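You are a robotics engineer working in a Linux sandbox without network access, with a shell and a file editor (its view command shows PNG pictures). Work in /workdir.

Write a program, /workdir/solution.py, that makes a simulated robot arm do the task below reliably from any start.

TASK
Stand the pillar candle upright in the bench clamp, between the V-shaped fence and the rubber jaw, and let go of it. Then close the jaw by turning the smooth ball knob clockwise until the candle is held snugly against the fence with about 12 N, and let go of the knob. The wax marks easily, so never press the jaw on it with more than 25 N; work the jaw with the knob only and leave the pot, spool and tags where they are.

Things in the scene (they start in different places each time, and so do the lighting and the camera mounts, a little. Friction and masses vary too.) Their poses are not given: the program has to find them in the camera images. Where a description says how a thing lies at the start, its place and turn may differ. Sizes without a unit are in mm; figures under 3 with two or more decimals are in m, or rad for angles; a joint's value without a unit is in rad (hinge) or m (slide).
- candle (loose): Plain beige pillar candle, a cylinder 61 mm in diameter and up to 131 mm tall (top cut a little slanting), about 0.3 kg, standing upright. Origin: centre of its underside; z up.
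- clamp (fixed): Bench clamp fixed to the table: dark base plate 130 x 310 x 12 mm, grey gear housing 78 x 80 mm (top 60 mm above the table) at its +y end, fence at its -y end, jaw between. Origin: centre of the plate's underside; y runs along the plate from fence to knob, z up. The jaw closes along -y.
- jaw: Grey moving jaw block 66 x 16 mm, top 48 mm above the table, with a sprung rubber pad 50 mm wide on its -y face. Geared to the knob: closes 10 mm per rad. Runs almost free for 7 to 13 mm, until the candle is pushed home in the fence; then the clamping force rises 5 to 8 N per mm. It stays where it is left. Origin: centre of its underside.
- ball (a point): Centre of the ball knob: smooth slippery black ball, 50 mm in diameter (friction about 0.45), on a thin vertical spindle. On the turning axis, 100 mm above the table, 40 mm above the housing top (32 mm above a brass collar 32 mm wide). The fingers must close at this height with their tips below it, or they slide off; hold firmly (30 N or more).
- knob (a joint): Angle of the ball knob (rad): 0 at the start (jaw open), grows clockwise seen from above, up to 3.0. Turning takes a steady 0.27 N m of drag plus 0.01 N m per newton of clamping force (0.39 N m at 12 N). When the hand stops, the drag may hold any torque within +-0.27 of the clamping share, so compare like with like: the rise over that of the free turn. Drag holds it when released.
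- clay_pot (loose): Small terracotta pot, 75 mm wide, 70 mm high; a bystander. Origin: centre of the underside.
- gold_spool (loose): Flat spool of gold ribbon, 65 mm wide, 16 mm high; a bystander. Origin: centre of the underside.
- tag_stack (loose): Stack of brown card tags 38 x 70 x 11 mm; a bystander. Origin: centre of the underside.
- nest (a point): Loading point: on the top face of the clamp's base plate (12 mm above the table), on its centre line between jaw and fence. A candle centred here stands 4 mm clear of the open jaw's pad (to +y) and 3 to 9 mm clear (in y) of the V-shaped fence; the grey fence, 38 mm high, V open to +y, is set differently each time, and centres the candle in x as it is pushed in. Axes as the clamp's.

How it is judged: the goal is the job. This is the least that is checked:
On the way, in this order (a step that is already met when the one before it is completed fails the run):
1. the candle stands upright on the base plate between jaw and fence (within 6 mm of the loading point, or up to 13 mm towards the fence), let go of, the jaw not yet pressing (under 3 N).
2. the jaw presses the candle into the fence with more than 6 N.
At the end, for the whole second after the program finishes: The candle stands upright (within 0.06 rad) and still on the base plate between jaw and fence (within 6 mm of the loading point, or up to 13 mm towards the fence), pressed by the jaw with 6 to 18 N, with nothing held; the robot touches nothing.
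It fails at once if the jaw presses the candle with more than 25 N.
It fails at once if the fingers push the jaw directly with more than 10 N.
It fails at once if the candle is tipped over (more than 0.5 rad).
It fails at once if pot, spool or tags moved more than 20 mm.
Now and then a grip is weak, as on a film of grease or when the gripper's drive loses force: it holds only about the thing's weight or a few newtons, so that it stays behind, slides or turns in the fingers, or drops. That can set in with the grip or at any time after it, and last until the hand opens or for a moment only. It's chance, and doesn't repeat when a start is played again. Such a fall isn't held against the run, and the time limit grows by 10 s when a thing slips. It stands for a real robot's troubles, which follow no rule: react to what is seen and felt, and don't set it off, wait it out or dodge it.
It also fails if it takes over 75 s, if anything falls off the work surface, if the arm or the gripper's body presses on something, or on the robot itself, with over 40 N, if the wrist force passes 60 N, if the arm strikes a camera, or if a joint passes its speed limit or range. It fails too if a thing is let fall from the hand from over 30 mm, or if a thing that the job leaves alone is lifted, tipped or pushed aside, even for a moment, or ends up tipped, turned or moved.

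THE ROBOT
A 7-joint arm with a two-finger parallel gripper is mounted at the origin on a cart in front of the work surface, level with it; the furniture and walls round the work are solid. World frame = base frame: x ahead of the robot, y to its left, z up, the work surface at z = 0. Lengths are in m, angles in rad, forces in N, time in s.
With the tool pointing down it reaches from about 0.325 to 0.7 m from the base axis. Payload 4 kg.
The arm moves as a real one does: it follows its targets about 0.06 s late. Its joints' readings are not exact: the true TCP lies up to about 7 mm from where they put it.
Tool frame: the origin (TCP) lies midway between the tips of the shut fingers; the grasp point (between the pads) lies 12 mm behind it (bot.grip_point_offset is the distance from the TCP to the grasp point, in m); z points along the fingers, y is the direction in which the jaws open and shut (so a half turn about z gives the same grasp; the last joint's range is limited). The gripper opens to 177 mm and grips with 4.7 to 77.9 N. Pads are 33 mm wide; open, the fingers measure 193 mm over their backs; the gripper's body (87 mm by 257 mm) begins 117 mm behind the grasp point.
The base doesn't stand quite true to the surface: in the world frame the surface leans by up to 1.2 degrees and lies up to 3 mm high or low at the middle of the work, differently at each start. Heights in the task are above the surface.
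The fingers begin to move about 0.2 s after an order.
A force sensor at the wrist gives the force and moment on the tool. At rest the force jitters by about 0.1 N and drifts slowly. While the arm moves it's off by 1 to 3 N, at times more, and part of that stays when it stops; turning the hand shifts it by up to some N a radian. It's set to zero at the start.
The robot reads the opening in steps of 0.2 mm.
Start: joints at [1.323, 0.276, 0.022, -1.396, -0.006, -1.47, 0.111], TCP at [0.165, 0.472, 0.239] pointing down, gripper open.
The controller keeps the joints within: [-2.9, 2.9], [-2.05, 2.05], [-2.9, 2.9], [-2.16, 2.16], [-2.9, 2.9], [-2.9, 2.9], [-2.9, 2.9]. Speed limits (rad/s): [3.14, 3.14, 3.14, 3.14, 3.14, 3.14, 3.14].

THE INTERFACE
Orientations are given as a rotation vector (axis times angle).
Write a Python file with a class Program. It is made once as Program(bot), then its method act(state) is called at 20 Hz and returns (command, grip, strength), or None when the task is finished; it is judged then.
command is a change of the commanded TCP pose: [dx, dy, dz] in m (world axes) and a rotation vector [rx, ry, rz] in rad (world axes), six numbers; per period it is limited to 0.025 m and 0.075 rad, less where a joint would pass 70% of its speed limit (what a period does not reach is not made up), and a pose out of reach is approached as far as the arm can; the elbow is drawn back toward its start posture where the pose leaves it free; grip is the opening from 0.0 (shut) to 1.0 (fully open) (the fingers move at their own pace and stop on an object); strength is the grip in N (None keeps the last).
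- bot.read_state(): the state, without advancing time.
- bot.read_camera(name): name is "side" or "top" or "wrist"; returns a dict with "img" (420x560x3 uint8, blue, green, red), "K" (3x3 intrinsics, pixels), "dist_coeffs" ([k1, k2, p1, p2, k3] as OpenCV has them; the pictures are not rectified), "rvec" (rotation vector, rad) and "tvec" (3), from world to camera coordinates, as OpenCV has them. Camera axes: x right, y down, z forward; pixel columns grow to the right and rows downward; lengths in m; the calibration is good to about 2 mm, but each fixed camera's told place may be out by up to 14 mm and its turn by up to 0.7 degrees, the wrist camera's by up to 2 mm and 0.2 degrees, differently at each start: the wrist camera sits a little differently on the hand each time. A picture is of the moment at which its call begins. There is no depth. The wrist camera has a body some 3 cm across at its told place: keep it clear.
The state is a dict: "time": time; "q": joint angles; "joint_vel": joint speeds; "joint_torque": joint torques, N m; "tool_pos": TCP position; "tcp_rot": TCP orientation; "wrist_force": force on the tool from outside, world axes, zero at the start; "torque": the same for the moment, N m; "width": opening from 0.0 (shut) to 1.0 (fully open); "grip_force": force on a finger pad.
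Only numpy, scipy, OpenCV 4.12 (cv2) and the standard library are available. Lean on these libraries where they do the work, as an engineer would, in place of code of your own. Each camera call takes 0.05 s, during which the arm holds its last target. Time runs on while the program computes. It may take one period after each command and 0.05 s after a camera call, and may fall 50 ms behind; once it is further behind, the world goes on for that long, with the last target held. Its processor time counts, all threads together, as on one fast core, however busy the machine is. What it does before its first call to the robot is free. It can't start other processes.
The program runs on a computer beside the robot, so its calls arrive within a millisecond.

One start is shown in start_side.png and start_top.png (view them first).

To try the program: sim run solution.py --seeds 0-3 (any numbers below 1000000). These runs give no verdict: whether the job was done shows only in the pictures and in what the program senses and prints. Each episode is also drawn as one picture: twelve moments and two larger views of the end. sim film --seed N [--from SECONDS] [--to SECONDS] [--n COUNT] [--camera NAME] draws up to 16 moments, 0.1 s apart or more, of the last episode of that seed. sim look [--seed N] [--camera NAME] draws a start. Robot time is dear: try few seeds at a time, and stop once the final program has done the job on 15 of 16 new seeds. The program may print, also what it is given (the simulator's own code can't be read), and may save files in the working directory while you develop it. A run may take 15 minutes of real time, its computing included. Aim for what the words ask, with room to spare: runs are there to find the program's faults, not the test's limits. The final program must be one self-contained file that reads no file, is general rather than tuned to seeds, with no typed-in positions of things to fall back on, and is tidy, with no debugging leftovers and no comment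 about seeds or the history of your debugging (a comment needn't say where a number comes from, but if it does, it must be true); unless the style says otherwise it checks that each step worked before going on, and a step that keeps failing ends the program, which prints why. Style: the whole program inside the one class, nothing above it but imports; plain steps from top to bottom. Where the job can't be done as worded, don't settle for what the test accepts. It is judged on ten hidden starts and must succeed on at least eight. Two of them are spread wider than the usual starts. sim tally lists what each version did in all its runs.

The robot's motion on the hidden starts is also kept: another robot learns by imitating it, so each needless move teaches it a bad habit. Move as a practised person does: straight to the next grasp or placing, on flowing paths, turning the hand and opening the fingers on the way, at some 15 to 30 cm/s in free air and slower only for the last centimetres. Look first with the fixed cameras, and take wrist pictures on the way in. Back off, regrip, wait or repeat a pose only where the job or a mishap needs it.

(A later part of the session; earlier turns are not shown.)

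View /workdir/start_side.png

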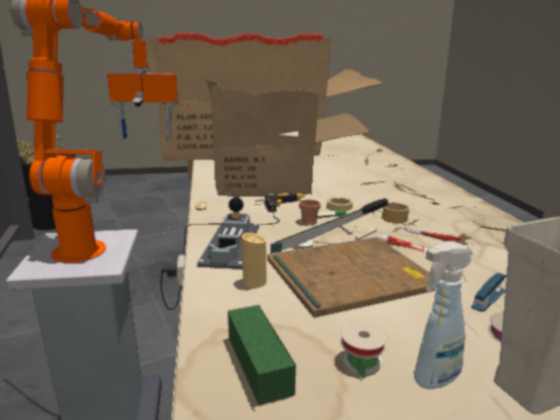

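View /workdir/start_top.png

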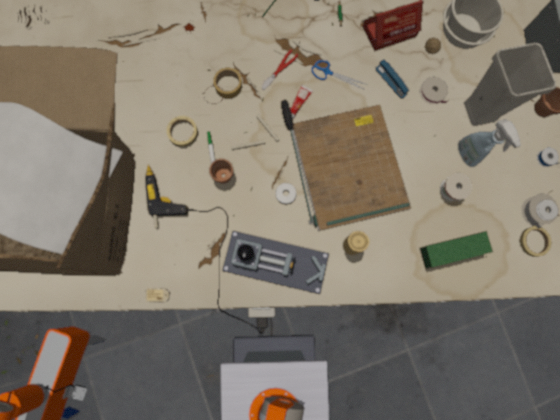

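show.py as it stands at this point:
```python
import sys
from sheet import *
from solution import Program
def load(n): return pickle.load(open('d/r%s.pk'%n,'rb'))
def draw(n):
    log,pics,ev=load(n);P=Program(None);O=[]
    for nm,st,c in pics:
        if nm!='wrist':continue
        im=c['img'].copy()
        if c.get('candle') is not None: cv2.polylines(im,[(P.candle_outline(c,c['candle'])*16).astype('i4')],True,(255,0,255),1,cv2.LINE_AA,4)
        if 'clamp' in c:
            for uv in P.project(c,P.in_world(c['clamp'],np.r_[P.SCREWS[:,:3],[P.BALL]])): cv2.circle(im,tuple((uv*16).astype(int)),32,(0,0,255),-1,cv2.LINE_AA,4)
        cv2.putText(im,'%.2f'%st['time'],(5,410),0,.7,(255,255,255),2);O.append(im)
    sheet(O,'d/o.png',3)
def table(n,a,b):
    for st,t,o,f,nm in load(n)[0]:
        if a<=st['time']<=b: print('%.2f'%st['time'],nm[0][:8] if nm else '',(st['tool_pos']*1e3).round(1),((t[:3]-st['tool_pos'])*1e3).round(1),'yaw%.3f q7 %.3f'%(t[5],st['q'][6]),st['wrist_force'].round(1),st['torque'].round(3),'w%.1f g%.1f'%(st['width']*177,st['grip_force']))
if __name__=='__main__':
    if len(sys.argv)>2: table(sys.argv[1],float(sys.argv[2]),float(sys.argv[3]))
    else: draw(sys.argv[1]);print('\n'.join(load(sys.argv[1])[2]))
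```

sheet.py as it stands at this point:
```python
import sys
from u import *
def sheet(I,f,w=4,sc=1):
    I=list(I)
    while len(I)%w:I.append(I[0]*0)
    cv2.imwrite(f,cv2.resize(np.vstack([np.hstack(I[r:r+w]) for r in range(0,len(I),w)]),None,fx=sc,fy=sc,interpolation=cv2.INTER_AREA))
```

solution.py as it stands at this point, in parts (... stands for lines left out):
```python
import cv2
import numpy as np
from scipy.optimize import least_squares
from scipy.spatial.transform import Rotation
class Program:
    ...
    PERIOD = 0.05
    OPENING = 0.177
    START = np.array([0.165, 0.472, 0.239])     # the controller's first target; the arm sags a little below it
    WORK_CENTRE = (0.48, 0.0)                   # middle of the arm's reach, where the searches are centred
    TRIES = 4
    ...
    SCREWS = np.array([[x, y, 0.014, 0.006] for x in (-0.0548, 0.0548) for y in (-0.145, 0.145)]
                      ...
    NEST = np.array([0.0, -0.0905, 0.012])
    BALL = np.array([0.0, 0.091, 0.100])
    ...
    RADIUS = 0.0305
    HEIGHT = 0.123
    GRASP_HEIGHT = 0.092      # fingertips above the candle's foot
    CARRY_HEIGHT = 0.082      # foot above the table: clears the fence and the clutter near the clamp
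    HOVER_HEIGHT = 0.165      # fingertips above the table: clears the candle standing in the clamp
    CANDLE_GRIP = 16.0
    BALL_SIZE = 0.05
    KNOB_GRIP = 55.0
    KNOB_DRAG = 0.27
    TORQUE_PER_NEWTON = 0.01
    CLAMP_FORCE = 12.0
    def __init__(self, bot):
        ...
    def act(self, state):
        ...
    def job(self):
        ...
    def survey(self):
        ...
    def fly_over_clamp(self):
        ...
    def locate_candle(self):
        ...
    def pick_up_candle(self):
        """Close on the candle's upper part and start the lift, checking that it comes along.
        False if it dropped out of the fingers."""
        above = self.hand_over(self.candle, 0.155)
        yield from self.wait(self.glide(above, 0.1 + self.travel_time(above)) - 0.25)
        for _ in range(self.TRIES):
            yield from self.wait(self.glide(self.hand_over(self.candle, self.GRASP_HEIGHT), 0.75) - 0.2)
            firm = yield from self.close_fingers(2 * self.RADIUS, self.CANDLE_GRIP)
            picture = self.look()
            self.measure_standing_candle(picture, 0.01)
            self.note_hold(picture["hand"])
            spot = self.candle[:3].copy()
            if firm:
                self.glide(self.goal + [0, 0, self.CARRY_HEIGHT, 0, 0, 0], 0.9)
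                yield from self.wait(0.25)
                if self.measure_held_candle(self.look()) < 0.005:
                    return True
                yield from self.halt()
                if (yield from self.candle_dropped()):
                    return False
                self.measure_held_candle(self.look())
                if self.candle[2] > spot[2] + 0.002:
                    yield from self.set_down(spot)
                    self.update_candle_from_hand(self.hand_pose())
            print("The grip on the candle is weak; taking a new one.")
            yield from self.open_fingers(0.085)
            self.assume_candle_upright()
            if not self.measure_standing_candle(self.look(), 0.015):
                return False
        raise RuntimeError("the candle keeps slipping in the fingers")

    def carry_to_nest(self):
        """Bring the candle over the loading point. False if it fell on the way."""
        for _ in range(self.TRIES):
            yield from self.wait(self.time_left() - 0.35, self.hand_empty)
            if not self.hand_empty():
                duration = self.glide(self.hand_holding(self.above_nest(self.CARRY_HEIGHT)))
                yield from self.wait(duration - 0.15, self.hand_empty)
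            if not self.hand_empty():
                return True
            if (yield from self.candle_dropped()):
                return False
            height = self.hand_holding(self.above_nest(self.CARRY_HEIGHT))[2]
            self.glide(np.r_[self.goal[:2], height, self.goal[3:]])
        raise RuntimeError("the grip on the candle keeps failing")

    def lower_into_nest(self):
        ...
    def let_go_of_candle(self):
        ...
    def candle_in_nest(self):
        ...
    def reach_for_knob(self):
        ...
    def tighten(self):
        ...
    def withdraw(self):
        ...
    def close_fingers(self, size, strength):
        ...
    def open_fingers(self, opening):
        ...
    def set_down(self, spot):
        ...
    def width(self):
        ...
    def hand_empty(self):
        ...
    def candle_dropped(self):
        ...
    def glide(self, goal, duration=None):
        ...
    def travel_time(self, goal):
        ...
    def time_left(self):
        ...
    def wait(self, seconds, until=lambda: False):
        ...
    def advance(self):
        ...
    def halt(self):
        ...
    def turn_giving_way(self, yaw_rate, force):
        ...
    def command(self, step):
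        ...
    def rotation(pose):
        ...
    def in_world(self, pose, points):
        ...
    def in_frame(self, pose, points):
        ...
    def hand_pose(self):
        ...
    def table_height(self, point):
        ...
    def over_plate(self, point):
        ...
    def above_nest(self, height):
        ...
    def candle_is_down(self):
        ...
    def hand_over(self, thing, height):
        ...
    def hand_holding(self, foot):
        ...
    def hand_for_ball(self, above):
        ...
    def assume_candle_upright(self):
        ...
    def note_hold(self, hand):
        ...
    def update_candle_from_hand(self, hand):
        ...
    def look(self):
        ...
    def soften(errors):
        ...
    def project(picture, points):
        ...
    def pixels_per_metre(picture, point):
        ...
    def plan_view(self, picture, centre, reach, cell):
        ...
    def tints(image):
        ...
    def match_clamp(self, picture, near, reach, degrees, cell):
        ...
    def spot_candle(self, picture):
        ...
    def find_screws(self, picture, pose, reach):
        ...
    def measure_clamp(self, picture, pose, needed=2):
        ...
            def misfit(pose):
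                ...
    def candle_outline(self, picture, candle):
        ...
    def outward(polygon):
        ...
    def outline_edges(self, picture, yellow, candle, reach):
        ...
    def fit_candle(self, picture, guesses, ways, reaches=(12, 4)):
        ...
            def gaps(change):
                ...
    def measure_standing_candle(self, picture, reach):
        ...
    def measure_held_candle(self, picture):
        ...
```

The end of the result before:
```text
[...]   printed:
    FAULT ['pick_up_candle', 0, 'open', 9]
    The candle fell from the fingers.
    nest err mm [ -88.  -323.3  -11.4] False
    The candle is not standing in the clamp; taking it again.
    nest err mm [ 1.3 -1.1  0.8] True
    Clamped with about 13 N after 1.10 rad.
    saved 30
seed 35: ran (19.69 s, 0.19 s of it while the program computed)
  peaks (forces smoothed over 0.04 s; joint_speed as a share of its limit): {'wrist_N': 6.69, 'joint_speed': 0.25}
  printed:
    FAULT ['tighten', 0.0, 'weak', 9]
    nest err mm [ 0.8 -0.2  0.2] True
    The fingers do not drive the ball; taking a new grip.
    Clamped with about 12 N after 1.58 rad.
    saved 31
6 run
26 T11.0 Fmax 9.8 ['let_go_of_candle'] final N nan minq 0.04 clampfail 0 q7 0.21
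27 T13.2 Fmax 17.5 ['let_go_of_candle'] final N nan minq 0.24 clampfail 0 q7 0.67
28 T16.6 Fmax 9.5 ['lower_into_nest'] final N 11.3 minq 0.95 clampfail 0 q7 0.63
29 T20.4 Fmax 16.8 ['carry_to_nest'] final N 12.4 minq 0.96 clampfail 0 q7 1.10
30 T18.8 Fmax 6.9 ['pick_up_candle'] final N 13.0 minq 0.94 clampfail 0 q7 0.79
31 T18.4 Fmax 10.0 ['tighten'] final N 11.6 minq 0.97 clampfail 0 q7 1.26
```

```bash
cd /workdir; python3 show.py 26 6.3 8 | cut -c1-150;  python3 show.py 27 6.9 9.3 | cut -c1-150; python3 show.py 28 6 7.6 | cut -c1-150; python3 - <<'E'
from show import *
sheet([c['img'] for n in (26,27) for nm,st,c in load(n)[1][-4:-1]],'d/o.png',3)
E
```

View /workdir/d/o.png

```text
6.30 carry_to [ 420.1 -134.5  168.7] [ 1.3 12.1 -2. ] yaw0.040 q7 -0.264 [-0.  -1.8 -0.9] [-0.013  0.066  0.005] w65.4 g0.0
6.35 carry_to [ 422.7 -125.8  168.7] [-1.3  3.4 -2. ] yaw0.040 q7 -0.246 [ 0.9  2.3 -1. ] [ 0.263 -0.02   0.004] w65.7 g0.0
6.40 carry_to [ 423.4 -122.8  168.5] [-2.   0.4 -1.8] yaw0.040 q7 -0.237 [ 0.2  2.1 -0.1] [-0.13   0.129 -0.004] w65.9 g0.7
6.45 carry_to [ 423.2 -123.1  168.3] [-1.8  0.7 -1.6] yaw0.040 q7 -0.239 [-0.5 -0.7  0.8] [-0.236  0.04   0.012] w61.7 g0.3
6.50 let_go_o [ 422.8 -123.5  168. ] [-1.4  1.1 -1.3] yaw0.040 q7 -0.241 [-0.4 -0.5 -0.1] [-0.157  0.028  0.029] w53.6 g0.3
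6.55 let_go_o [ 423.1 -123.4  168.2] [-1.7  1.  -1.5] yaw0.040 q7 -0.230 [-0.   1.   5.7] [ 0.312 -0.227  0.008] w48.8 g13.6
6.60 let_go_o [ 423.8 -122.8  168.6] [-2.4  0.5 -1.8] yaw0.040 q7 -0.230 [ 0.1 -0.2  9.2] [ 0.157 -0.221 -0.001] w46.8 g14.0
6.65 let_go_o [ 424.3 -122.5  168.9] [-2.9  0.1 -2.2] yaw0.040 q7 -0.229 [ 0.7 -0.   9.7] [ 0.206 -0.322  0.02 ] w45.3 g14.1
6.70 let_go_o [ 424.4 -122.5  169. ] [-3.   0.1 -2.2] yaw0.040 q7 -0.230 [0.3 0.2 9. ] [ 0.239 -0.266  0.001] w45.0 g14.0
6.75 let_go_o [ 424.3 -122.3  168.8] [-2.9 -0.  -2.1] yaw0.040 q7 -0.229 [0.4 0.8 6.5] [ 0.283 -0.245 -0.013] w49.4 g3.1
6.80 let_go_o [ 423.9 -122.1  168.4] [-2.5 -0.3 -1.7] yaw0.040 q7 -0.229 [0.3 0.1 4.1] [ 0.237 -0.161  0.001] w57.3 g2.2
6.85 let_go_o [ 423.4 -122.   167.9] [-2.  -0.4 -1.1] yaw0.040 q7 -0.229 [-0.2 -0.2  2.3] [ 0.118 -0.039  0.013] w66.6 g0.9
6.90 let_go_o [ 422.6 -122.1  167.2] [-1.2 -0.3 -0.5] yaw0.040 q7 -0.229 [-0.2 -0.4 -0.8] [-0.014  0.054  0.005] w76.4 g0.0
6.95 let_go_o [ 422.1 -122.1  166.8] [-0.7 -0.3 -0.1] yaw0.040 q7 -0.230 [-0.9 -0.3 -0.1] [-0.     0.056  0.006] w86.3 g0.0
7.00 let_go_o [ 421.9 -122.2  166.6] [-0.5 -0.2  0.1] yaw0.040 q7 -0.231 [-0.7  0.2 -0.2] [-0.006  0.046  0.008] w92.0 g0.0
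7.05 let_go_o [ 421.8 -122.2  166.4] [-0.4 -0.2  0.3] yaw0.040 q7 -0.231 [-0.4  0.2 -0.3] [ 0.     0.044 -0.   ] w94.0 g0.0
7.10 let_go_o [ 421.7 -122.3  166.3] [-0.4 -0.1  0.4] yaw0.040 q7 -0.232 [-0.4  0.1 -0.1] [-0.012  0.046  0.002] w94.5 g0.0
7.15 let_go_o [ 421.7 -122.3  166.1] [-0.3 -0.   0.6] yaw0.040 q7 -0.232 [-0.4  0.1 -0.3] [-0.003  0.039  0.013] w94.9 g0.0
7.20 let_go_o [ 421.6 -122.4  166. ] [-0.2 -0.   0.7] yaw0.040 q7 -0.232 [-0.   0.1  0.1] [-0.005  0.035  0.002] w94.9 g0.0
7.25 let_go_o [ 421.6 -122.4  166. ] [-0.2  0.   0.7] yaw0.040 q7 -0.232 [-0.1  0.2  0.1] [-0.005  0.033  0.006] w94.9 g0.0
7.30 let_go_o [ 421.6 -122.4  166.1] [-0.2  0.1  0.6] yaw0.040 q7 -0.232 [-0.2  0.1  0.1] [-0.014  0.036  0.012] w94.9 g0.0
7.35 locate_c [ 421.6 -122.5  166.1] [-0.2  0.1  0.6] yaw0.040 q7 -0.232 [-0.1  0.2  0.2] [-0.013  0.041  0.006] w94.9 g0.0
7.58 locate_c [ 421.6 -122.5  166.2] [-0.2  0.1  0.5] yaw0.040 q7 -0.233 [ 0.  -0.2  0.1] [-0.006  0.052  0.007] w94.9 g0.0
7.62 locate_c [ 421.6 -122.4  166.2] [-0.2  0.1  0.5] yaw0.040 q7 -0.233 [-0.   0.1  0.2] [-0.007  0.038 -0.003] w94.9 g0.0
7.67 locate_c [ 421.6 -122.5  166.2] [-0.2  0.1  1.7] yaw0.040 q7 -0.233 [ 0.2 -0.   0.3] [-0.001  0.04   0.006] w94.9 g0.0
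7.72 locate_c [ 421.6 -122.5  166.3] [-0.4  0.   5. ] yaw0.040 q7 -0.233 [-0.  -0.   0.1] [-0.01   0.032  0.   ] w94.9 g0.0
7.78 locate_c [ 421.3 -122.4  166.8] [-0.2 -0.1  9.8] yaw0.040 q7 -0.233 [ 0.8 -0.3 -1.2] [-0.039 -0.052  0.005] w94.9 g0.0
7.83 locate_c [ 419.5 -122.1  169.1] [ 1.4 -0.5 14.4] yaw0.040 q7 -0.232 [-0.8  0.1 -3. ] [0.002 0.054 0.014] w94.9 g0.0
7.88 locate_c [ 418.4 -122.   174.4] [ 2.2 -0.7 17.4] yaw0.040 q7 -0.232 [ 0.2 -0.5 -1.7] [-0.004  0.071  0.017] w94.9 g0.0
7.92 locate_c [ 418.3 -122.2  181.5] [ 2.1 -0.6 19.5] yaw0.040 q7 -0.231 [-0.3 -0.3 -0.6] [-0.005  0.034  0.003] w94.9 g0.0
7.97 locate_c [ 418.5 -122.4  189.8] [ 1.5 -0.6 21.1] yaw0.040 q7 -0.230 [0.7 0.6 1.5] [-0.006  0.029  0.   ] w94.9 g0.0
6.90 carry_to [ 439.1 -321.5  174.6] [ 0.  19.9 -1.1] yaw-0.168 q7 -0.382 [-1.7  0.9 -3.7] [-0.049  0.029  0.002] w59.3 g16.0
6.95 carry_to [ 439.2 -312.   174.3] [ 0.  21.2 -0.9] yaw-0.168 q7 -0.366 [ 1.1  0.3 -4.6] [-0.055  0.009  0.005] w59.3 g16.0
7.00 carry_to [ 439.4 -302.   174.2] [-0.1 22.7 -0.9] yaw-0.168 q7 -0.349 [ 0.6 -1.5 -2.1] [-0.086 -0.028  0.001] w59.3 g16.0
7.05 carry_to [ 439.4 -291.1  174.1] [-0.2 23.9 -1. ] yaw-0.168 q7 -0.329 [-0.3 -2.4 -4.5] [-0.075 -0.019  0.012] w59.3 g16.0
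7.10 carry_to [ 439.5 -279.6  174. ] [-0.2 25.1 -1. ] yaw-0.168 q7 -0.308 [-1.2 -1.5 -3.2] [-0.062 -0.014 -0.009] w59.3 g16.0
7.15 carry_to [ 439.6 -267.4  173.9] [-0.2 26.2 -1.1] yaw-0.168 q7 -0.286 [-0.7 -0.3 -2.6] [-0.062 -0.013 -0.003] w59.3 g16.0
7.20 carry_to [ 439.7 -254.6  173.8] [-0.3 27.1 -1.2] yaw-0.168 q7 -0.261 [-0.3 -1.2 -3.2] [-0.061 -0.015  0.002] w59.3 g16.0
7.25 carry_to [ 439.8 -241.4  173.7] [-0.3 27.9 -1.2] yaw-0.168 q7 -0.235 [ 1.2 -0.5 -3.7] [-0.048 -0.02   0.   ] w59.3 g16.0
7.30 carry_to [ 439.9 -227.7  173.6] [-0.3 28.6 -1.3] yaw-0.168 q7 -0.208 [-0.   0.4 -2.2] [-0.05  -0.01  -0.005] w59.3 g16.0
7.35 carry_to [ 440.  -213.6  173.5] [-0.4 29.2 -1.4] yaw-0.168 q7 -0.179 [-2.6 -0.6 -5. ] [-0.05  -0.013  0.001] w59.3 g16.0
7.40 carry_to [ 440.1 -199.1  173.3] [-0.4 29.7 -1.4] yaw-0.168 q7 -0.148 [-2.7  0.6 -1.9] [-0.036 -0.01   0.003] w59.3 g16.0
7.45 carry_to [ 440.2 -184.4  173.2] [-0.4 30.  -1.5] yaw-0.168 q7 -0.116 [-1.  -0.9 -6.3] [-0.033 -0.02  -0.003] w59.3 g16.0
7.50 carry_to [ 440.3 -169.5  173.1] [-0.4 30.3 -1.5] yaw-0.168 q7 -0.084 [-0.2  1.5 -4.7] [-0.023 -0.018  0.003] w59.3 g16.0
7.55 carry_to [ 440.3 -154.4  172.9] [-0.4 30.4 -1.5] yaw-0.168 q7 -0.050 [-1.1  0.3 -4.7] [-0.016 -0.011  0.006] w59.3 g16.0
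7.60 carry_to [ 440.4 -139.2  172.8] [-0.5 30.4 -1.6] yaw-0.168 q7 -0.015 [-0.6 -1.1 -1.5] [-0.021 -0.007  0.001] w59.3 g16.0
7.65 carry_to [ 440.5 -123.9  172.6] [-0.5 30.3 -1.6] yaw-0.168 q7 0.020 [-0.6 -1.5 -0.3] [-0.012 -0.012 -0.011] w59.3 g16.0
7.70 carry_to [ 440.6 -108.7  172.5] [-0.5 30.1 -1.6] yaw-0.168 q7 0.056 [ 0.9  0.2 -2.1] [-0.01  -0.016 -0.   ] w59.3 g16.0
7.75 carry_to [440.6 -93.5 172.4] [-0.5 29.7 -1.6] yaw-0.168 q7 0.092 [-0.3  1.8 -2. ] [-0.005 -0.015 -0.01 ] w59.3 g16.0
7.80 carry_to [440.7 -78.4 172.2] [-0.5 29.2 -1.6] yaw-0.168 q7 0.128 [-0.6  3.  -3.7] [ 0.005 -0.007 -0.006] w59.3 g16.0
7.85 carry_to [440.8 -63.4 172.1] [-0.5 28.4 -1.7] yaw-0.168 q7 0.163 [ 0.5  0.1 -4.5] [-0.    -0.011  0.003] w59.3 g16.0
7.90 carry_to [440.9 -48.5 171.9] [-0.5 27.4 -1.7] yaw-0.168 q7 0.197 [ 0.2 -1.6 -2.8] [-0.012 -0.008 -0.001] w59.3 g16.0
7.95 carry_to [441.  -33.7 171.7] [-0.5 26.  -1.7] yaw-0.168 q7 0.231 [-0.4 -0.  -5. ] [-0.012 -0.02   0.005] w59.3 g16.0
8.00 carry_to [441.  -19.1 171.6] [-0.5 24.4 -1.6] yaw-0.168 q7 0.263 [-1.6  1.  -4.2] [ 0.138 -0.02  -0.002] w59.3 g16.0
8.05 carry_to [441.   -5.8 171.4] [-0.5 23.6 -1.7] yaw-0.168 q7 0.295 [-0.2 -0.8 -4.3] [ 0.012 -0.014  0.004] w59.3 g16.0
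8.10 carry_to [441.    7.1 171.3] [-0.4 22.5 -1.6] yaw-0.168 q7 0.326 [ 0.2 -0.6 -3.7] [ 0.027 -0.007 -0.004] w59.3 g16.0
8.15 carry_to [441.   19.5 171.1] [-0.3 21.2 -1.6] yaw-0.168 q7 0.355 [-0.3  1.2 -3.3] [ 0.036 -0.007  0.004] w59.3 g16.0
8.20 carry_to [440.9  31.4 171. ] [-0.2 19.8 -1.6] yaw-0.168 q7 0.382 [ 0.7 -0.2 -3.5] [ 0.047 -0.051  0.003] w59.3 g16.0
8.25 carry_to [440.5  42.4 171. ] [ 0.2 18.4 -1.7] yaw-0.168 q7 0.408 [-0.9  0.1 -4.2] [ 0.054 -0.063 -0.006] w59.3 g16.0
8.30 carry_to [439.8  52.8 170.9] [ 0.9 16.9 -1.7] yaw-0.168 q7 0.432 [-0.6  0.8 -3.8] [ 0.061 -0.013  0.   ] w59.3 g16.0
8.35 carry_to [439.4  62.1 171. ] [ 1.4 12.8 -1.9] yaw-0.168 q7 0.454 [-0.4  1.3  0.9] [ 0.027  0.011 -0.005] w63.0 g0.0
8.40 carry_to [439.5  70.8 171.1] [ 1.2  6.8 -2. ] yaw-0.168 q7 0.473 [ 1.1  2.8 -1.4] [ 0.158  0.022 -0.006] w65.0 g0.0
8.45 carry_to [439.8  76.7 171.2] [ 1.   0.9 -2.1] yaw-0.168 q7 0.482 [0.2 2.5 0.1] [0.128 0.053 0.   ] w65.5 g0.0
8.50 carry_to [439.9  79.2 170.8] [ 0.8 -1.7 -1.7] yaw-0.168 q7 0.487 [ 0.4  1.5 -0.7] [ 0.077 -0.04  -0.001] w65.9 g0.0
8.55 carry_to [440.   79.9 170.4] [ 0.7 -2.4 -1.3] yaw-0.168 q7 0.487 [-0.3  1.2 -0.1] [ 0.06  -0.025  0.002] w61.7 g0.0
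8.60 let_go_o [439.8  79.8 170.5] [ 1.  -2.2 -1.4] yaw-0.168 q7 0.480 [-1.   3.4  5. ] [ 0.741  0.242 -0.007] w53.6 g2.5
8.65 let_go_o [439.8  79.1 170.9] [ 1.  -1.6 -1.9] yaw-0.168 q7 0.478 [-0.2  2.1  8.5] [ 0.916  0.31  -0.018] w44.4 g5.2
8.70 let_go_o [440.7  79.1 171.7] [ 0.1 -1.5 -2.6] yaw-0.168 q7 0.477 [-1.7  3.  13.7] [1.054 0.637 0.038] w34.7 g7.0
8.75 let_go_o [441.5  79.2 172.4] [-0.7 -1.6 -3.3] yaw-0.168 q7 0.477 [-2.8  3.4 16.9] [1.208 0.723 0.034] w24.8 g8.7
8.80 let_go_o [442.2  79.4 173.1] [-1.4 -1.9 -4. ] yaw-0.168 q7 0.477 [-0.8  2.6 16.6] [1.09  0.424 0.031] w16.3 g18.3
8.85 let_go_o [441.9  79.1 172.8] [-1.2 -1.5 -3.7] yaw-0.168 q7 0.477 [-2.6  2.1 14.3] [0.875 0.726 0.009] w20.6 g7.3
8.90 let_go_o [441.6  78.6 172.4] [-0.9 -1.  -3.3] yaw-0.168 q7 0.476 [-2.7  2.  10.7] [0.67  0.696 0.02 ] w28.6 g5.5
8.95 let_go_o [441.4  78.2 171.9] [-0.6 -0.7 -2.8] yaw-0.168 q7 0.476 [-2.3  1.8  6.9] [0.531 0.493 0.023] w37.8 g3.4
9.00 let_go_o [441.1  77.9 171.4] [-0.4 -0.3 -2.3] yaw-0.168 q7 0.475 [-1.4  0.2  2.2] [0.304 0.263 0.013] w47.5 g1.5
9.05 let_go_o [441.   77.3 170.9] [-0.2  0.2 -1.8] yaw-0.168 q7 0.475 [ 0.2 -0.5 -0.8] [-0.016 -0.02   0.011] w57.5 g0.0
9.10 let_go_o [440.9  76.9 170.5] [-0.2  0.6 -1.4] yaw-0.168 q7 0.475 [ 0.2 -0.5 -0.2] [-0.029  0.001  0.002] w67.6 g0.0
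9.15 let_go_o [441.   76.9 170.1] [-0.3  0.7 -1. ] yaw-0.168 q7 0.475 [-0.1 -0.5  0. ] [-0.014 -0.018  0.006] w77.5 g0.0
9.20 let_go_o [441.   76.9 169.7] [-0.3  0.6 -0.6] yaw-0.168 q7 0.475 [ 0.1  0.1 -0.4] [ 0.005 -0.009 -0.003] w87.2 g0.0
9.25 let_go_o [441.   77.  169.4] [-0.3  0.5 -0.3] yaw-0.168 q7 0.475 [-0.3  0.2 -0.5] [-0.    -0.02   0.002] w92.3 g0.0
9.30 let_go_o [441.   77.1 169.2] [-0.2  0.5 -0.1] yaw-0.168 q7 0.475 [ 0.1 -0.  -0.8] [-0.006 -0.021  0.005] w94.0 g0.0
6.01 carry_to [ 463.4 -282.6  132.8] [ 0.2  0.5 13.6] yaw-0.136 q7 -0.376 [-0.8  0.5 -4.1] [-0.037 -0.004 -0.006] w61.0 g16.0
6.06 carry_to [ 463.9 -282.9  139.5] [-0.5  3.3 12.7] yaw-0.136 q7 -0.374 [-1.1 -0.2 -3.8] [-0.044  0.021 -0.   ] w61.0 g16.0
6.11 carry_to [ 463.9 -282.8  145.8] [-0.8  7.2 11.4] yaw-0.136 q7 -0.370 [ 1.6 -0.3 -2. ] [-0.106 -0.116 -0.013] w61.0 g16.0
6.16 carry_to [ 462.7 -281.8  151.6] [ 0.1 11.7  9.9] yaw-0.136 q7 -0.363 [ 1.7 -1.8 -2. ] [-0.045 -0.084 -0.004] w61.0 g16.0
6.21 carry_to [ 461.4 -279.1  156.8] [ 1.  15.8  7.9] yaw-0.136 q7 -0.354 [-0.5 -3.4 -3.3] [-0.31   0.118 -0.004] w61.0 g16.0
6.26 carry_to [ 461.8 -273.2  161.7] [ 0.  17.9  5. ] yaw-0.136 q7 -0.343 [-1.8 -1.  -3.5] [-0.1    0.1   -0.011] w61.0 g16.0
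6.31 carry_to [ 463.4 -266.5  165.9] [-2.2 20.3  1.5] yaw-0.136 q7 -0.330 [-0.1 -1.4 -2.1] [-0.131 -0.031 -0.01 ] w61.0 g16.0
6.36 carry_to [ 463.6 -258.1  168.1] [-3.  22.  -0.8] yaw-0.136 q7 -0.315 [ 1.7 -0.9 -2.9] [-0.142 -0.063  0.001] w61.0 g16.0
6.41 carry_to [ 462.2 -248.   168.8] [-2.4 22.8 -1.6] yaw-0.136 q7 -0.297 [ 0.5 -0.6 -1.3] [-0.088  0.012 -0.008] w61.0 g16.0
6.46 carry_to [ 460.8 -237.3  168.6] [-1.8 23.9 -1.5] yaw-0.136 q7 -0.278 [-2.1  0.3 -3.6] [-0.084  0.047 -0.008] w61.0 g16.0
6.51 carry_to [ 460.1 -226.2  168.4] [-1.9 25.1 -1.4] yaw-0.136 q7 -0.257 [-1.4 -0.7 -3.1] [-0.093  0.029 -0.004] w61.0 g16.0
6.56 carry_to [ 459.5 -214.4  168.3] [-2.2 26.3 -1.4] yaw-0.136 q7 -0.233 [-1.3 -1.5 -1.7] [-0.099 -0.017 -0.011] w61.0 g16.0
6.61 carry_to [ 458.8 -201.9  168.3] [-2.3 27.1 -1.5] yaw-0.136 q7 -0.208 [-0.3 -1.1 -1.8] [-0.083  0.003 -0.008] w61.0 g16.0
6.66 carry_to [ 458.  -189.   168.2] [-2.4 27.9 -1.5] yaw-0.136 q7 -0.181 [-1.5  2.3 -2.2] [-0.076 -0.002 -0.017] w61.0 g16.0
6.71 carry_to [ 457.1 -175.5  168.1] [-2.5 28.3 -1.6] yaw-0.136 q7 -0.152 [-0.5  1.7 -2.3] [-0.066 -0.002 -0.014] w61.0 g16.0
6.76 carry_to [ 456.3 -161.8  168.1] [-2.6 28.5 -1.6] yaw-0.136 q7 -0.122 [-1.2  1.  -4.5] [-0.054  0.004 -0.001] w61.0 g16.0
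6.81 carry_to [ 455.4 -147.8  168. ] [-2.7 28.6 -1.6] yaw-0.136 q7 -0.091 [ 1.4  0.8 -5. ] [-0.046  0.008 -0.003] w61.0 g16.0
6.86 carry_to [ 454.5 -133.7  167.9] [-2.7 28.4 -1.7] yaw-0.136 q7 -0.059 [-1.2  1.2 -3.4] [-0.032  0.013 -0.017] w61.0 g16.0
6.91 carry_to [ 453.7 -119.6  167.9] [-2.7 27.9 -1.7] yaw-0.136 q7 -0.027 [-0.8  1.5 -1.9] [-0.043 -0.003 -0.006] w61.0 g16.0
6.96 carry_to [ 452.8 -105.4  167.8] [-2.7 27.1 -1.8] yaw-0.136 q7 0.006 [-0.7 -0.8 -3.4] [-0.034  0.001 -0.018] w61.0 g16.0
7.01 carry_to [452.  -91.3 167.7] [-2.8 25.8 -1.8] yaw-0.136 q7 0.039 [-0.7  0.4 -4.4] [-0.03   0.006 -0.002] w61.0 g16.0
7.06 carry_to [451.5 -77.3 168. ] [-2.8 19.5 -2.1] yaw-0.136 q7 0.071 [-2.2  0.5 -0.5] [-0.025 -0.001  0.   ] w63.9 g0.0
7.11 carry_to [451.  -64.5 168.2] [-2.5 10.6 -2.4] yaw-0.136 q7 0.100 [ 1.3  4.8 -1.7] [-0.589  0.167 -0.027] w65.4 g4.2
7.16 carry_to [449.5 -56.4 168.3] [-1.1  2.5 -2.5] yaw-0.136 q7 0.114 [ 0.4  2.6 -1.8] [ 0.196  0.015 -0.004] w65.7 g0.0
7.21 carry_to [448.6 -52.  168.1] [-0.2 -1.9 -2.3] yaw-0.136 q7 0.123 [-0.3  2.6 -0.5] [0.208 0.052 0.005] w65.9 g0.0
7.26 carry_to [448.9 -52.  167.7] [-0.5 -1.9 -1.9] yaw-0.136 q7 0.124 [ 0.1 -0.1 -1. ] [-0.109 -0.    -0.011] w61.7 g0.4
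7.31 carry_to [449.  -52.7 167.6] [-0.7 -0.  -1.8] yaw-0.136 q7 0.123 [-0.2 -0.6  1.1] [ 0.138  0.018 -0.006] w60.0 g16.0
7.36 carry_to [449.2 -52.7 167.6] [-1.1  3.3 -1.9] yaw-0.136 q7 0.121 [-0.6  0.1  3.2] [ 0.169  0.031 -0.006] w60.0 g16.0
7.41 carry_to [449.2 -52.7 167.5] [-1.4  8.4 -1.9] yaw-0.136 q7 0.122 [-0.9 -0.1  7.5] [0.199 0.055 0.011] w60.0 g16.0
7.46 carry_to [449.  -52.4 167.5] [-1.6 14.6 -2. ] yaw-0.136 q7 0.131 [-0.9 -1.2  8.9] [-0.008  0.014 -0.003] w60.0 g16.0
7.51 carry_to [447.8 -51.5 167.5] [-0.9 21.1 -2.1] yaw-0.136 q7 0.143 [-0.9 -3.1  6.2] [-0.233  0.02  -0.017] w60.0 g16.0
7.56 carry_to [447.4 -47.8 167.6] [-1.1 25.3 -2.3] yaw-0.136 q7 0.160 [ 0.4 -5.3  6.5] [-1.158 -0.009 -0.021] w60.0 g16.0
```

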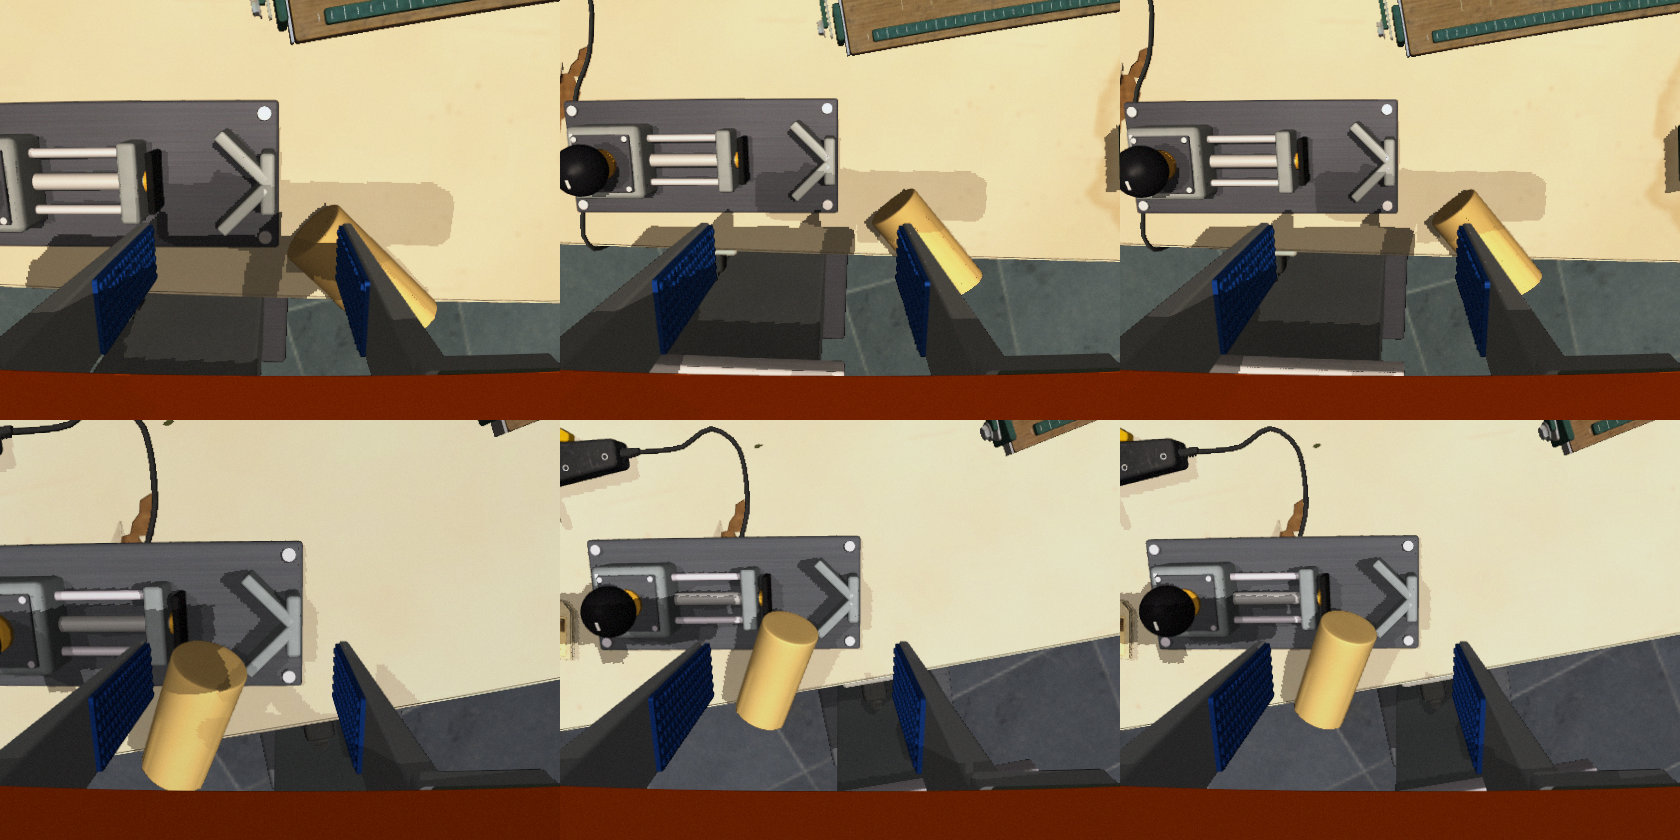

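```bash
cd /workdir; python3 - <<'E'
s=open('solution.py').read()
a='''            height = self.hand_holding(self.above_nest(self.CARRY_HEIGHT))[2]
'''
assert a in s
s=s.replace(a,'            self.measure_held_candle(self.look())\n'+a)
open('solution.py','w').write(s)
from show import *
log=load(31)[0];ph=None
for a,b in zip(log[:-2:2],log[2::2]):
    if b[4]!=ph: ph=b[4];print('\n%.1f'%b[0]['time'],ph,end=' ')
    print('%.0f'%(100*np.linalg.norm(b[0]['tool_pos']-a[0]['tool_pos'])/(b[0]['time']-a[0]['time'])),end=' ')
E
echo; python3 -m pyflakes solution.py; awk 'length>125' solution.py; sim run solution.py --seeds 100-107
```

```text

0.3 ['fly_over_clamp'] 0 5 11 15 18 21 24 26 28 29 30 30 30 30 29 27 25 23 21 16 14 14 10 13 18 22 24 26 28 29 31 31 31 30 30 28 27 24 22 20 16 13 
4.6 ['pick_up_candle'] 9 4 9 11 10 11 9 11 13 11 6 1 1 1 0 4 
6.3 ['carry_to_nest'] 9 11 15 14 12 12 15 19 21 24 26 28 29 30 31 29 28 27 24 22 18 14 
8.6 ['lower_into_nest'] 6 3 7 8 4 4 4 6 7 6 6 5 4 2 1 1 
10.2 ['let_go_of_candle'] 0 0 0 0 3 12 16 
10.9 ['reach_for_knob'] 16 8 7 17 25 25 24 25 23 19 10 10 16 15 12 
12.5 ['tighten'] 10 8 3 1 1 0 0 0 0 0 0 1 1 1 0 1 0 0 0 0 0 0 0 0 0 0 0 0 0 0 0 0 0 0 0 0 0 0 0 0 0 0 0 0 0 0 0 0 0 
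17.4 ['withdraw'] 0 0 1 1 4 11 16 16 14 9 
seed 100: ran (17.55 s, 0.2 s of it while the program computed)
  peaks (forces smoothed over 0.04 s; joint_speed as a share of its limit): {'wrist_N': 8.24, 'joint_speed': 0.24}
  printed:
    Clamped with about 13 N after 1.14 rad.
seed 101: ran (16.25 s, 0.2 s of it while the program computed)
  peaks (forces smoothed over 0.04 s; joint_speed as a share of its limit): {'wrist_N': 4.92, 'joint_speed': 0.23}
  printed:
    Clamped with about 12 N after 0.98 rad.
seed 102: ran (18.2 s, 0.2 s of it while the program computed)
  peaks (forces smoothed over 0.04 s; joint_speed as a share of its limit): {'wrist_N': 5.16, 'joint_speed': 0.2}
  printed:
    Clamped with about 13 N after 1.26 rad.
seed 103: ran (17.0 s, 0.2 s of it while the program computed)
  peaks (forces smoothed over 0.04 s; joint_speed as a share of its limit): {'wrist_N': 4.53, 'joint_speed': 0.26}
  printed:
    Clamped with about 13 N after 1.49 rad.
seed 104: ran (17.62 s, 0.17 s of it while the program computed)
  peaks (forces smoothed over 0.04 s; joint_speed as a share of its limit): {'wrist_N': 4.89, 'joint_speed': 0.26}
  printed:
    Clamped with about 12 N after 1.07 rad.
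seed 105: ran (16.79 s, 0.19 s of it while the program computed)
  peaks (forces smoothed over 0.04 s; joint_speed as a share of its limit): {'wrist_N': 11.53, 'joint_speed': 0.24}
  printed:
    Clamped with about 12 N after 1.38 rad.
seed 106: ran (17.1 s, 0.2 s of it while the program computed)
  peaks (forces smoothed over 0.04 s; joint_speed as a share of its limit): {'wrist_N': 4.96, 'joint_speed': 0.2}
  printed:
    Clamped with about 12 N after 1.49 rad.
seed 107: ran (17.74 s, 0.19 s of it while the program computed)
  peaks (forces smoothed over 0.04 s; joint_speed as a share of its limit): {'wrist_N': 4.37, 'joint_speed': 0.25}
  printed:
    Clamped with about 12 N after 1.47 rad.
seed 100 drawn, picture: /workdir/pics/film_55_100.png
seed 101 drawn, picture: /workdir/pics/film_55_101.png
seed 102 drawn, picture: /workdir/pics/film_55_102.png
seed 103 drawn, picture: /workdir/pics/film_55_103.png
seed 104 drawn, picture: /workdir/pics/film_55_104.png
seed 105 drawn, picture: /workdir/pics/film_55_105.png
seed 106 drawn, picture: /workdir/pics/film_55_106.png
seed 107 drawn, picture: /workdir/pics/film_55_107.png
8 run
```

```bash
cd /workdir; sim run solution.py --seeds 108-115 | grep -v drawn
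```

View /workdir/pics/film_55_105.png

```text
seed 108: ran (18.0 s, 0.2 s of it while the program computed)
  peaks (forces smoothed over 0.04 s; joint_speed as a share of its limit): {'wrist_N': 5.08, 'joint_speed': 0.25}
  printed:
    Clamped with about 13 N after 1.53 rad.
seed 109: ran (17.75 s, 0.2 s of it while the program computed)
  peaks (forces smoothed over 0.04 s; joint_speed as a share of its limit): {'wrist_N': 5.38, 'joint_speed': 0.23}
  printed:
    Clamped with about 13 N after 1.38 rad.
seed 110: ran (17.44 s, 0.19 s of it while the program computed)
  peaks (forces smoothed over 0.04 s; joint_speed as a share of its limit): {'wrist_N': 4.94, 'joint_speed': 0.24}
  printed:
    Clamped with about 13 N after 1.07 rad.
seed 111: ran (16.45 s, 0.2 s of it while the program computed)
  peaks (forces smoothed over 0.04 s; joint_speed as a share of its limit): {'wrist_N': 12.14, 'joint_speed': 0.22}
  printed:
    Clamped with about 12 N after 1.48 rad.
seed 112: ran (17.82 s, 0.17 s of it while the program computed)
  peaks (forces smoothed over 0.04 s; joint_speed as a share of its limit): {'wrist_N': 5.38, 'joint_speed': 0.22}
  printed:
    Clamped with about 13 N after 1.14 rad.
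seed 113: ran (16.22 s, 0.17 s of it while the program computed)
  peaks (forces smoothed over 0.04 s; joint_speed as a share of its limit): {'wrist_N': 5.31, 'joint_speed': 0.23}
  printed:
    Clamped with about 13 N after 0.88 rad.
seed 114: ran (17.32 s, 0.17 s of it while the program computed)
  peaks (forces smoothed over 0.04 s; joint_speed as a share of its limit): {'wrist_N': 4.79, 'joint_speed': 0.22}
  printed:
    Clamped with about 12 N after 1.12 rad.
seed 115: ran (17.65 s, 0.2 s of it while the program computed)
  peaks (forces smoothed over 0.04 s; joint_speed as a share of its limit): {'wrist_N': 4.78, 'joint_speed': 0.23}
  printed:
    Clamped with about 12 N after 1.46 rad.
8 run
```

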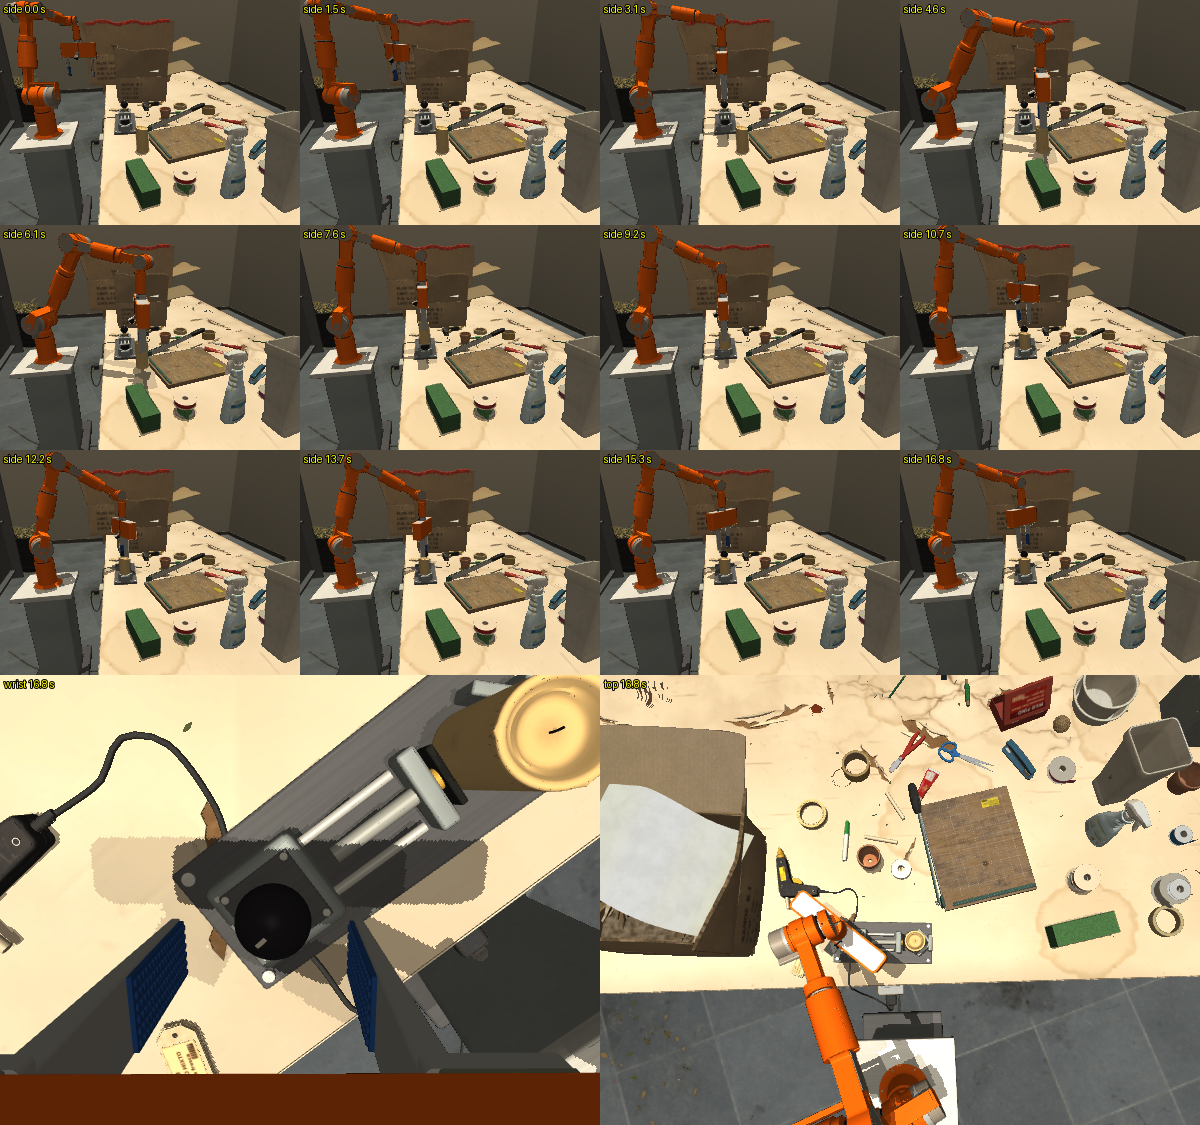

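```bash
cd /workdir; python3 - <<'E'
import glob
from sheet import *
O=[]
for s in range(100,116):
    im=cv2.imread(sorted(glob.glob('pics/film_*_%d.png'%s))[-1])
    o=np.hstack([cv2.resize(im[675:,:600],(280,210)),cv2.resize(im[860:1010,830:1000],(238,210))]);cv2.putText(o,str(s),(3,205),0,.6,(255,255,255),2);O.append(o)
sheet(O,'d/o.png',3)
E
sim tally; grep -n "#" solution.py
```

View /workdir/d/o.png

```text
version 1, grab.py: 12 runs, on seeds 0-11; peak wrist force 1 N, highest fall 0 mm, largest shift of a thing to be left alone 0 mm
version 2, explore.py: 3 runs, on seeds 0,8,11; peak wrist force 7 N, highest fall 0 mm, largest shift of a thing to be left alone 0 mm
version 3, dev.py: 1 runs, on seeds 0; peak wrist force 5 N, highest fall 0 mm, largest shift of a thing to be left alone 0 mm
version 4, dev.py: 1 runs, on seeds 0; peak wrist force 12 N, highest fall 0 mm, largest shift of a thing to be left alone 0 mm
version 5, dev.py: 8 runs, on seeds 1-8; peak wrist force 42 N, highest fall 0 mm, largest shift of a thing to be left alone 0 mm
version 6, dev.py: 8 runs, on seeds 9-16; peak wrist force 18 N, highest fall 0 mm, largest shift of a thing to be left alone 0 mm
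version 7, dev.py: 8 runs, on seeds 20-27; peak wrist force 29 N, highest fall 63 mm, largest shift of a thing to be left alone 0 mm
version 8, dev.py: 6 runs, on seeds 30-35; peak wrist force 18 N, highest fall 25 mm, largest shift of a thing to be left alone 0 mm
version 9, solution.py as it stands: 16 runs, on seeds 100-115; peak wrist force 12 N, highest fall 0 mm, largest shift of a thing to be left alone 0 mm
17:    START = np.array([0.165, 0.472, 0.239])     # the controller's first target; the arm sags a little below it
18:    WORK_CENTRE = (0.48, 0.0)                   # middle of the arm's reach, where the searches are centred
21:    # The clamp's shape in its own frame, measured from wrist pictures. Screw heads are [x, y, z, radius].
27:    # Candle: [foot x, y, z, lean about x, lean about y, mean height, slant of the top along x, along y].
30:    GRASP_HEIGHT = 0.092      # fingertips above the candle's foot
31:    CARRY_HEIGHT = 0.082      # foot above the table: clears the fence and the clutter near the clamp
32:    HOVER_HEIGHT = 0.165      # fingertips above the table: clears the candle standing in the clamp
58:    # ---------------------------------------------------------------- the job
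109:        # The top camera's error is much the same at the candle as at the clamp.
112:        # The plate looks alike from both ends; the housing's screws tell which way round it lies.
249:                # The jaw touches nothing in the first 0.4 rad, so that stretch gives the free turn's torque.
257:                # The arm runs on a little after the last command, which adds about a newton.
271:            self.yaw = self.goal[5] + max(0.0, self.state["q"][6] - 1.0)     # leave the wrist room to finish
279:    # ---------------------------------------------------------------- the hand
306:        # Take back what the target has run ahead of the hand, so that it stops pressing.
325:    # ---------------------------------------------------------------- motion
377:    # ---------------------------------------------------------------- poses
435:    # ---------------------------------------------------------------- seeing
533:        # The joint readings' error changes as the arm moves, so old pictures count for less.
590:            # The melted rim is uneven, so it counts for less than the sides and the foot.
620:            # After a fall it may lean on something or stand on top of it.
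638:        ways[3, :5] = np.r_[self.held_foot[2] * along, across[:2]]     # a swing between the pads
```

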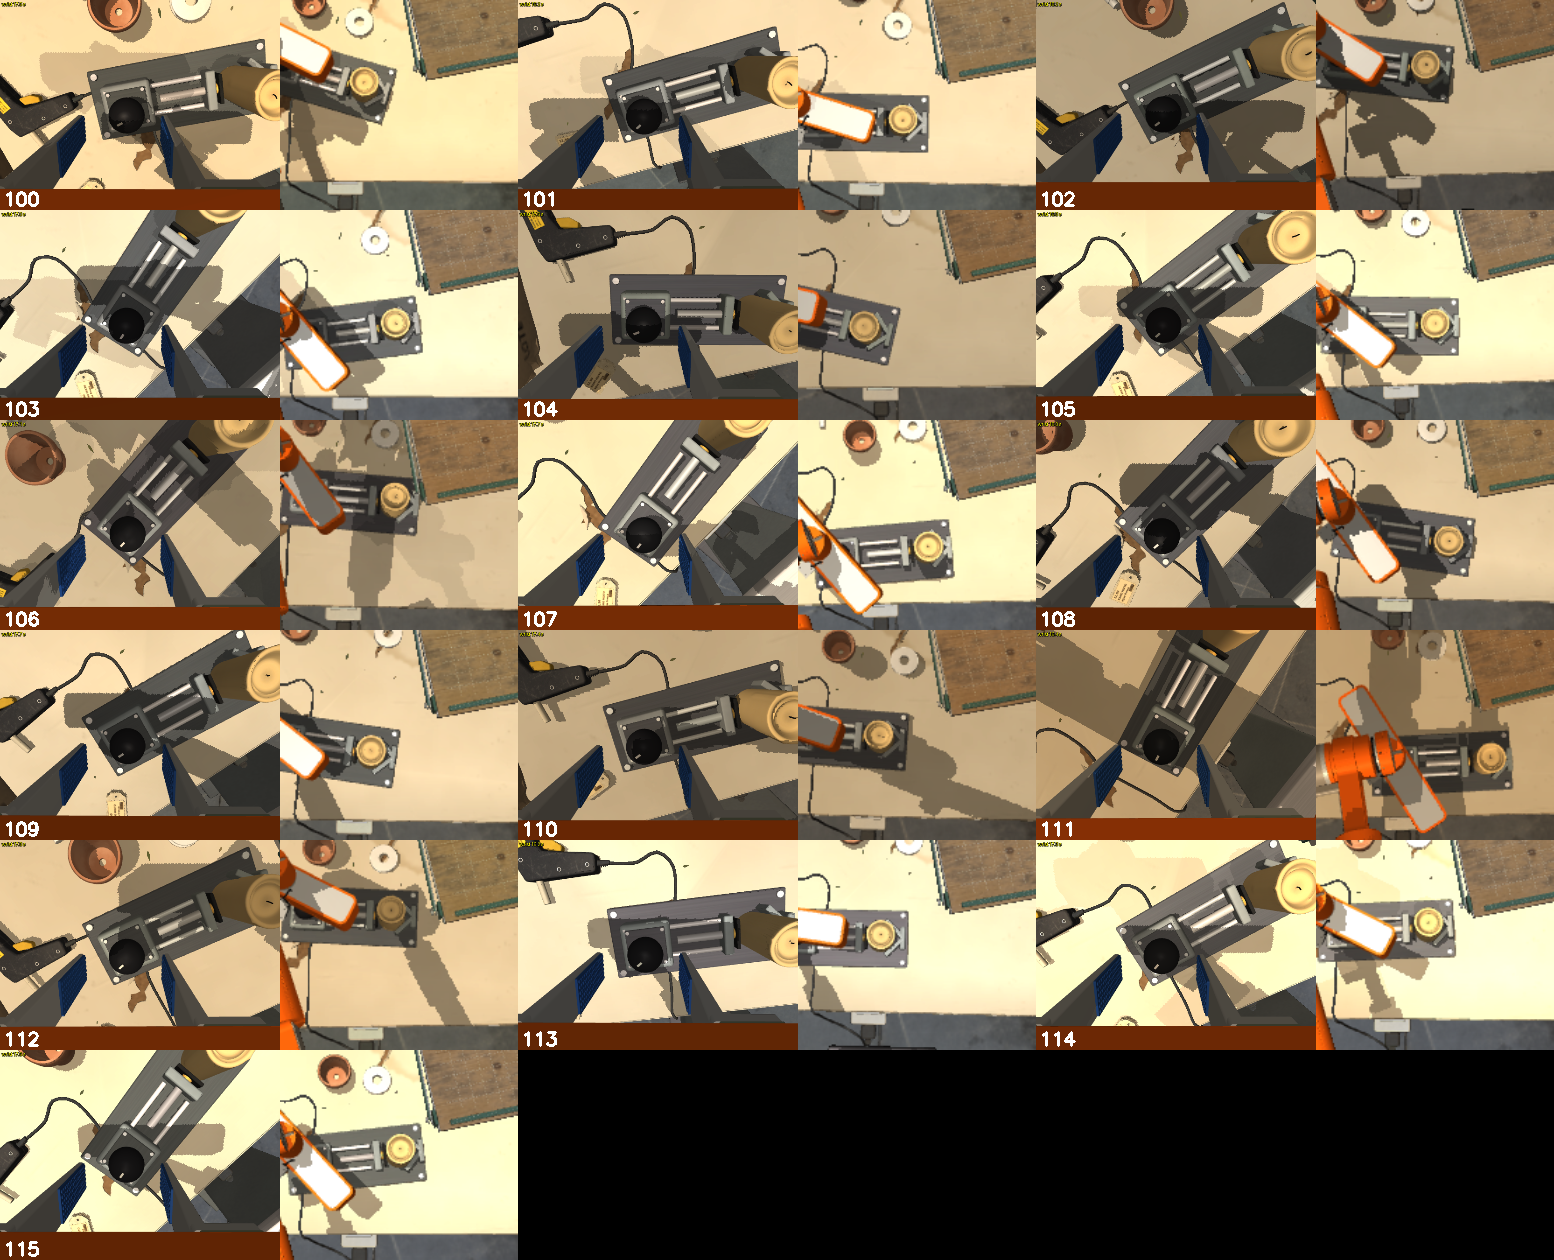

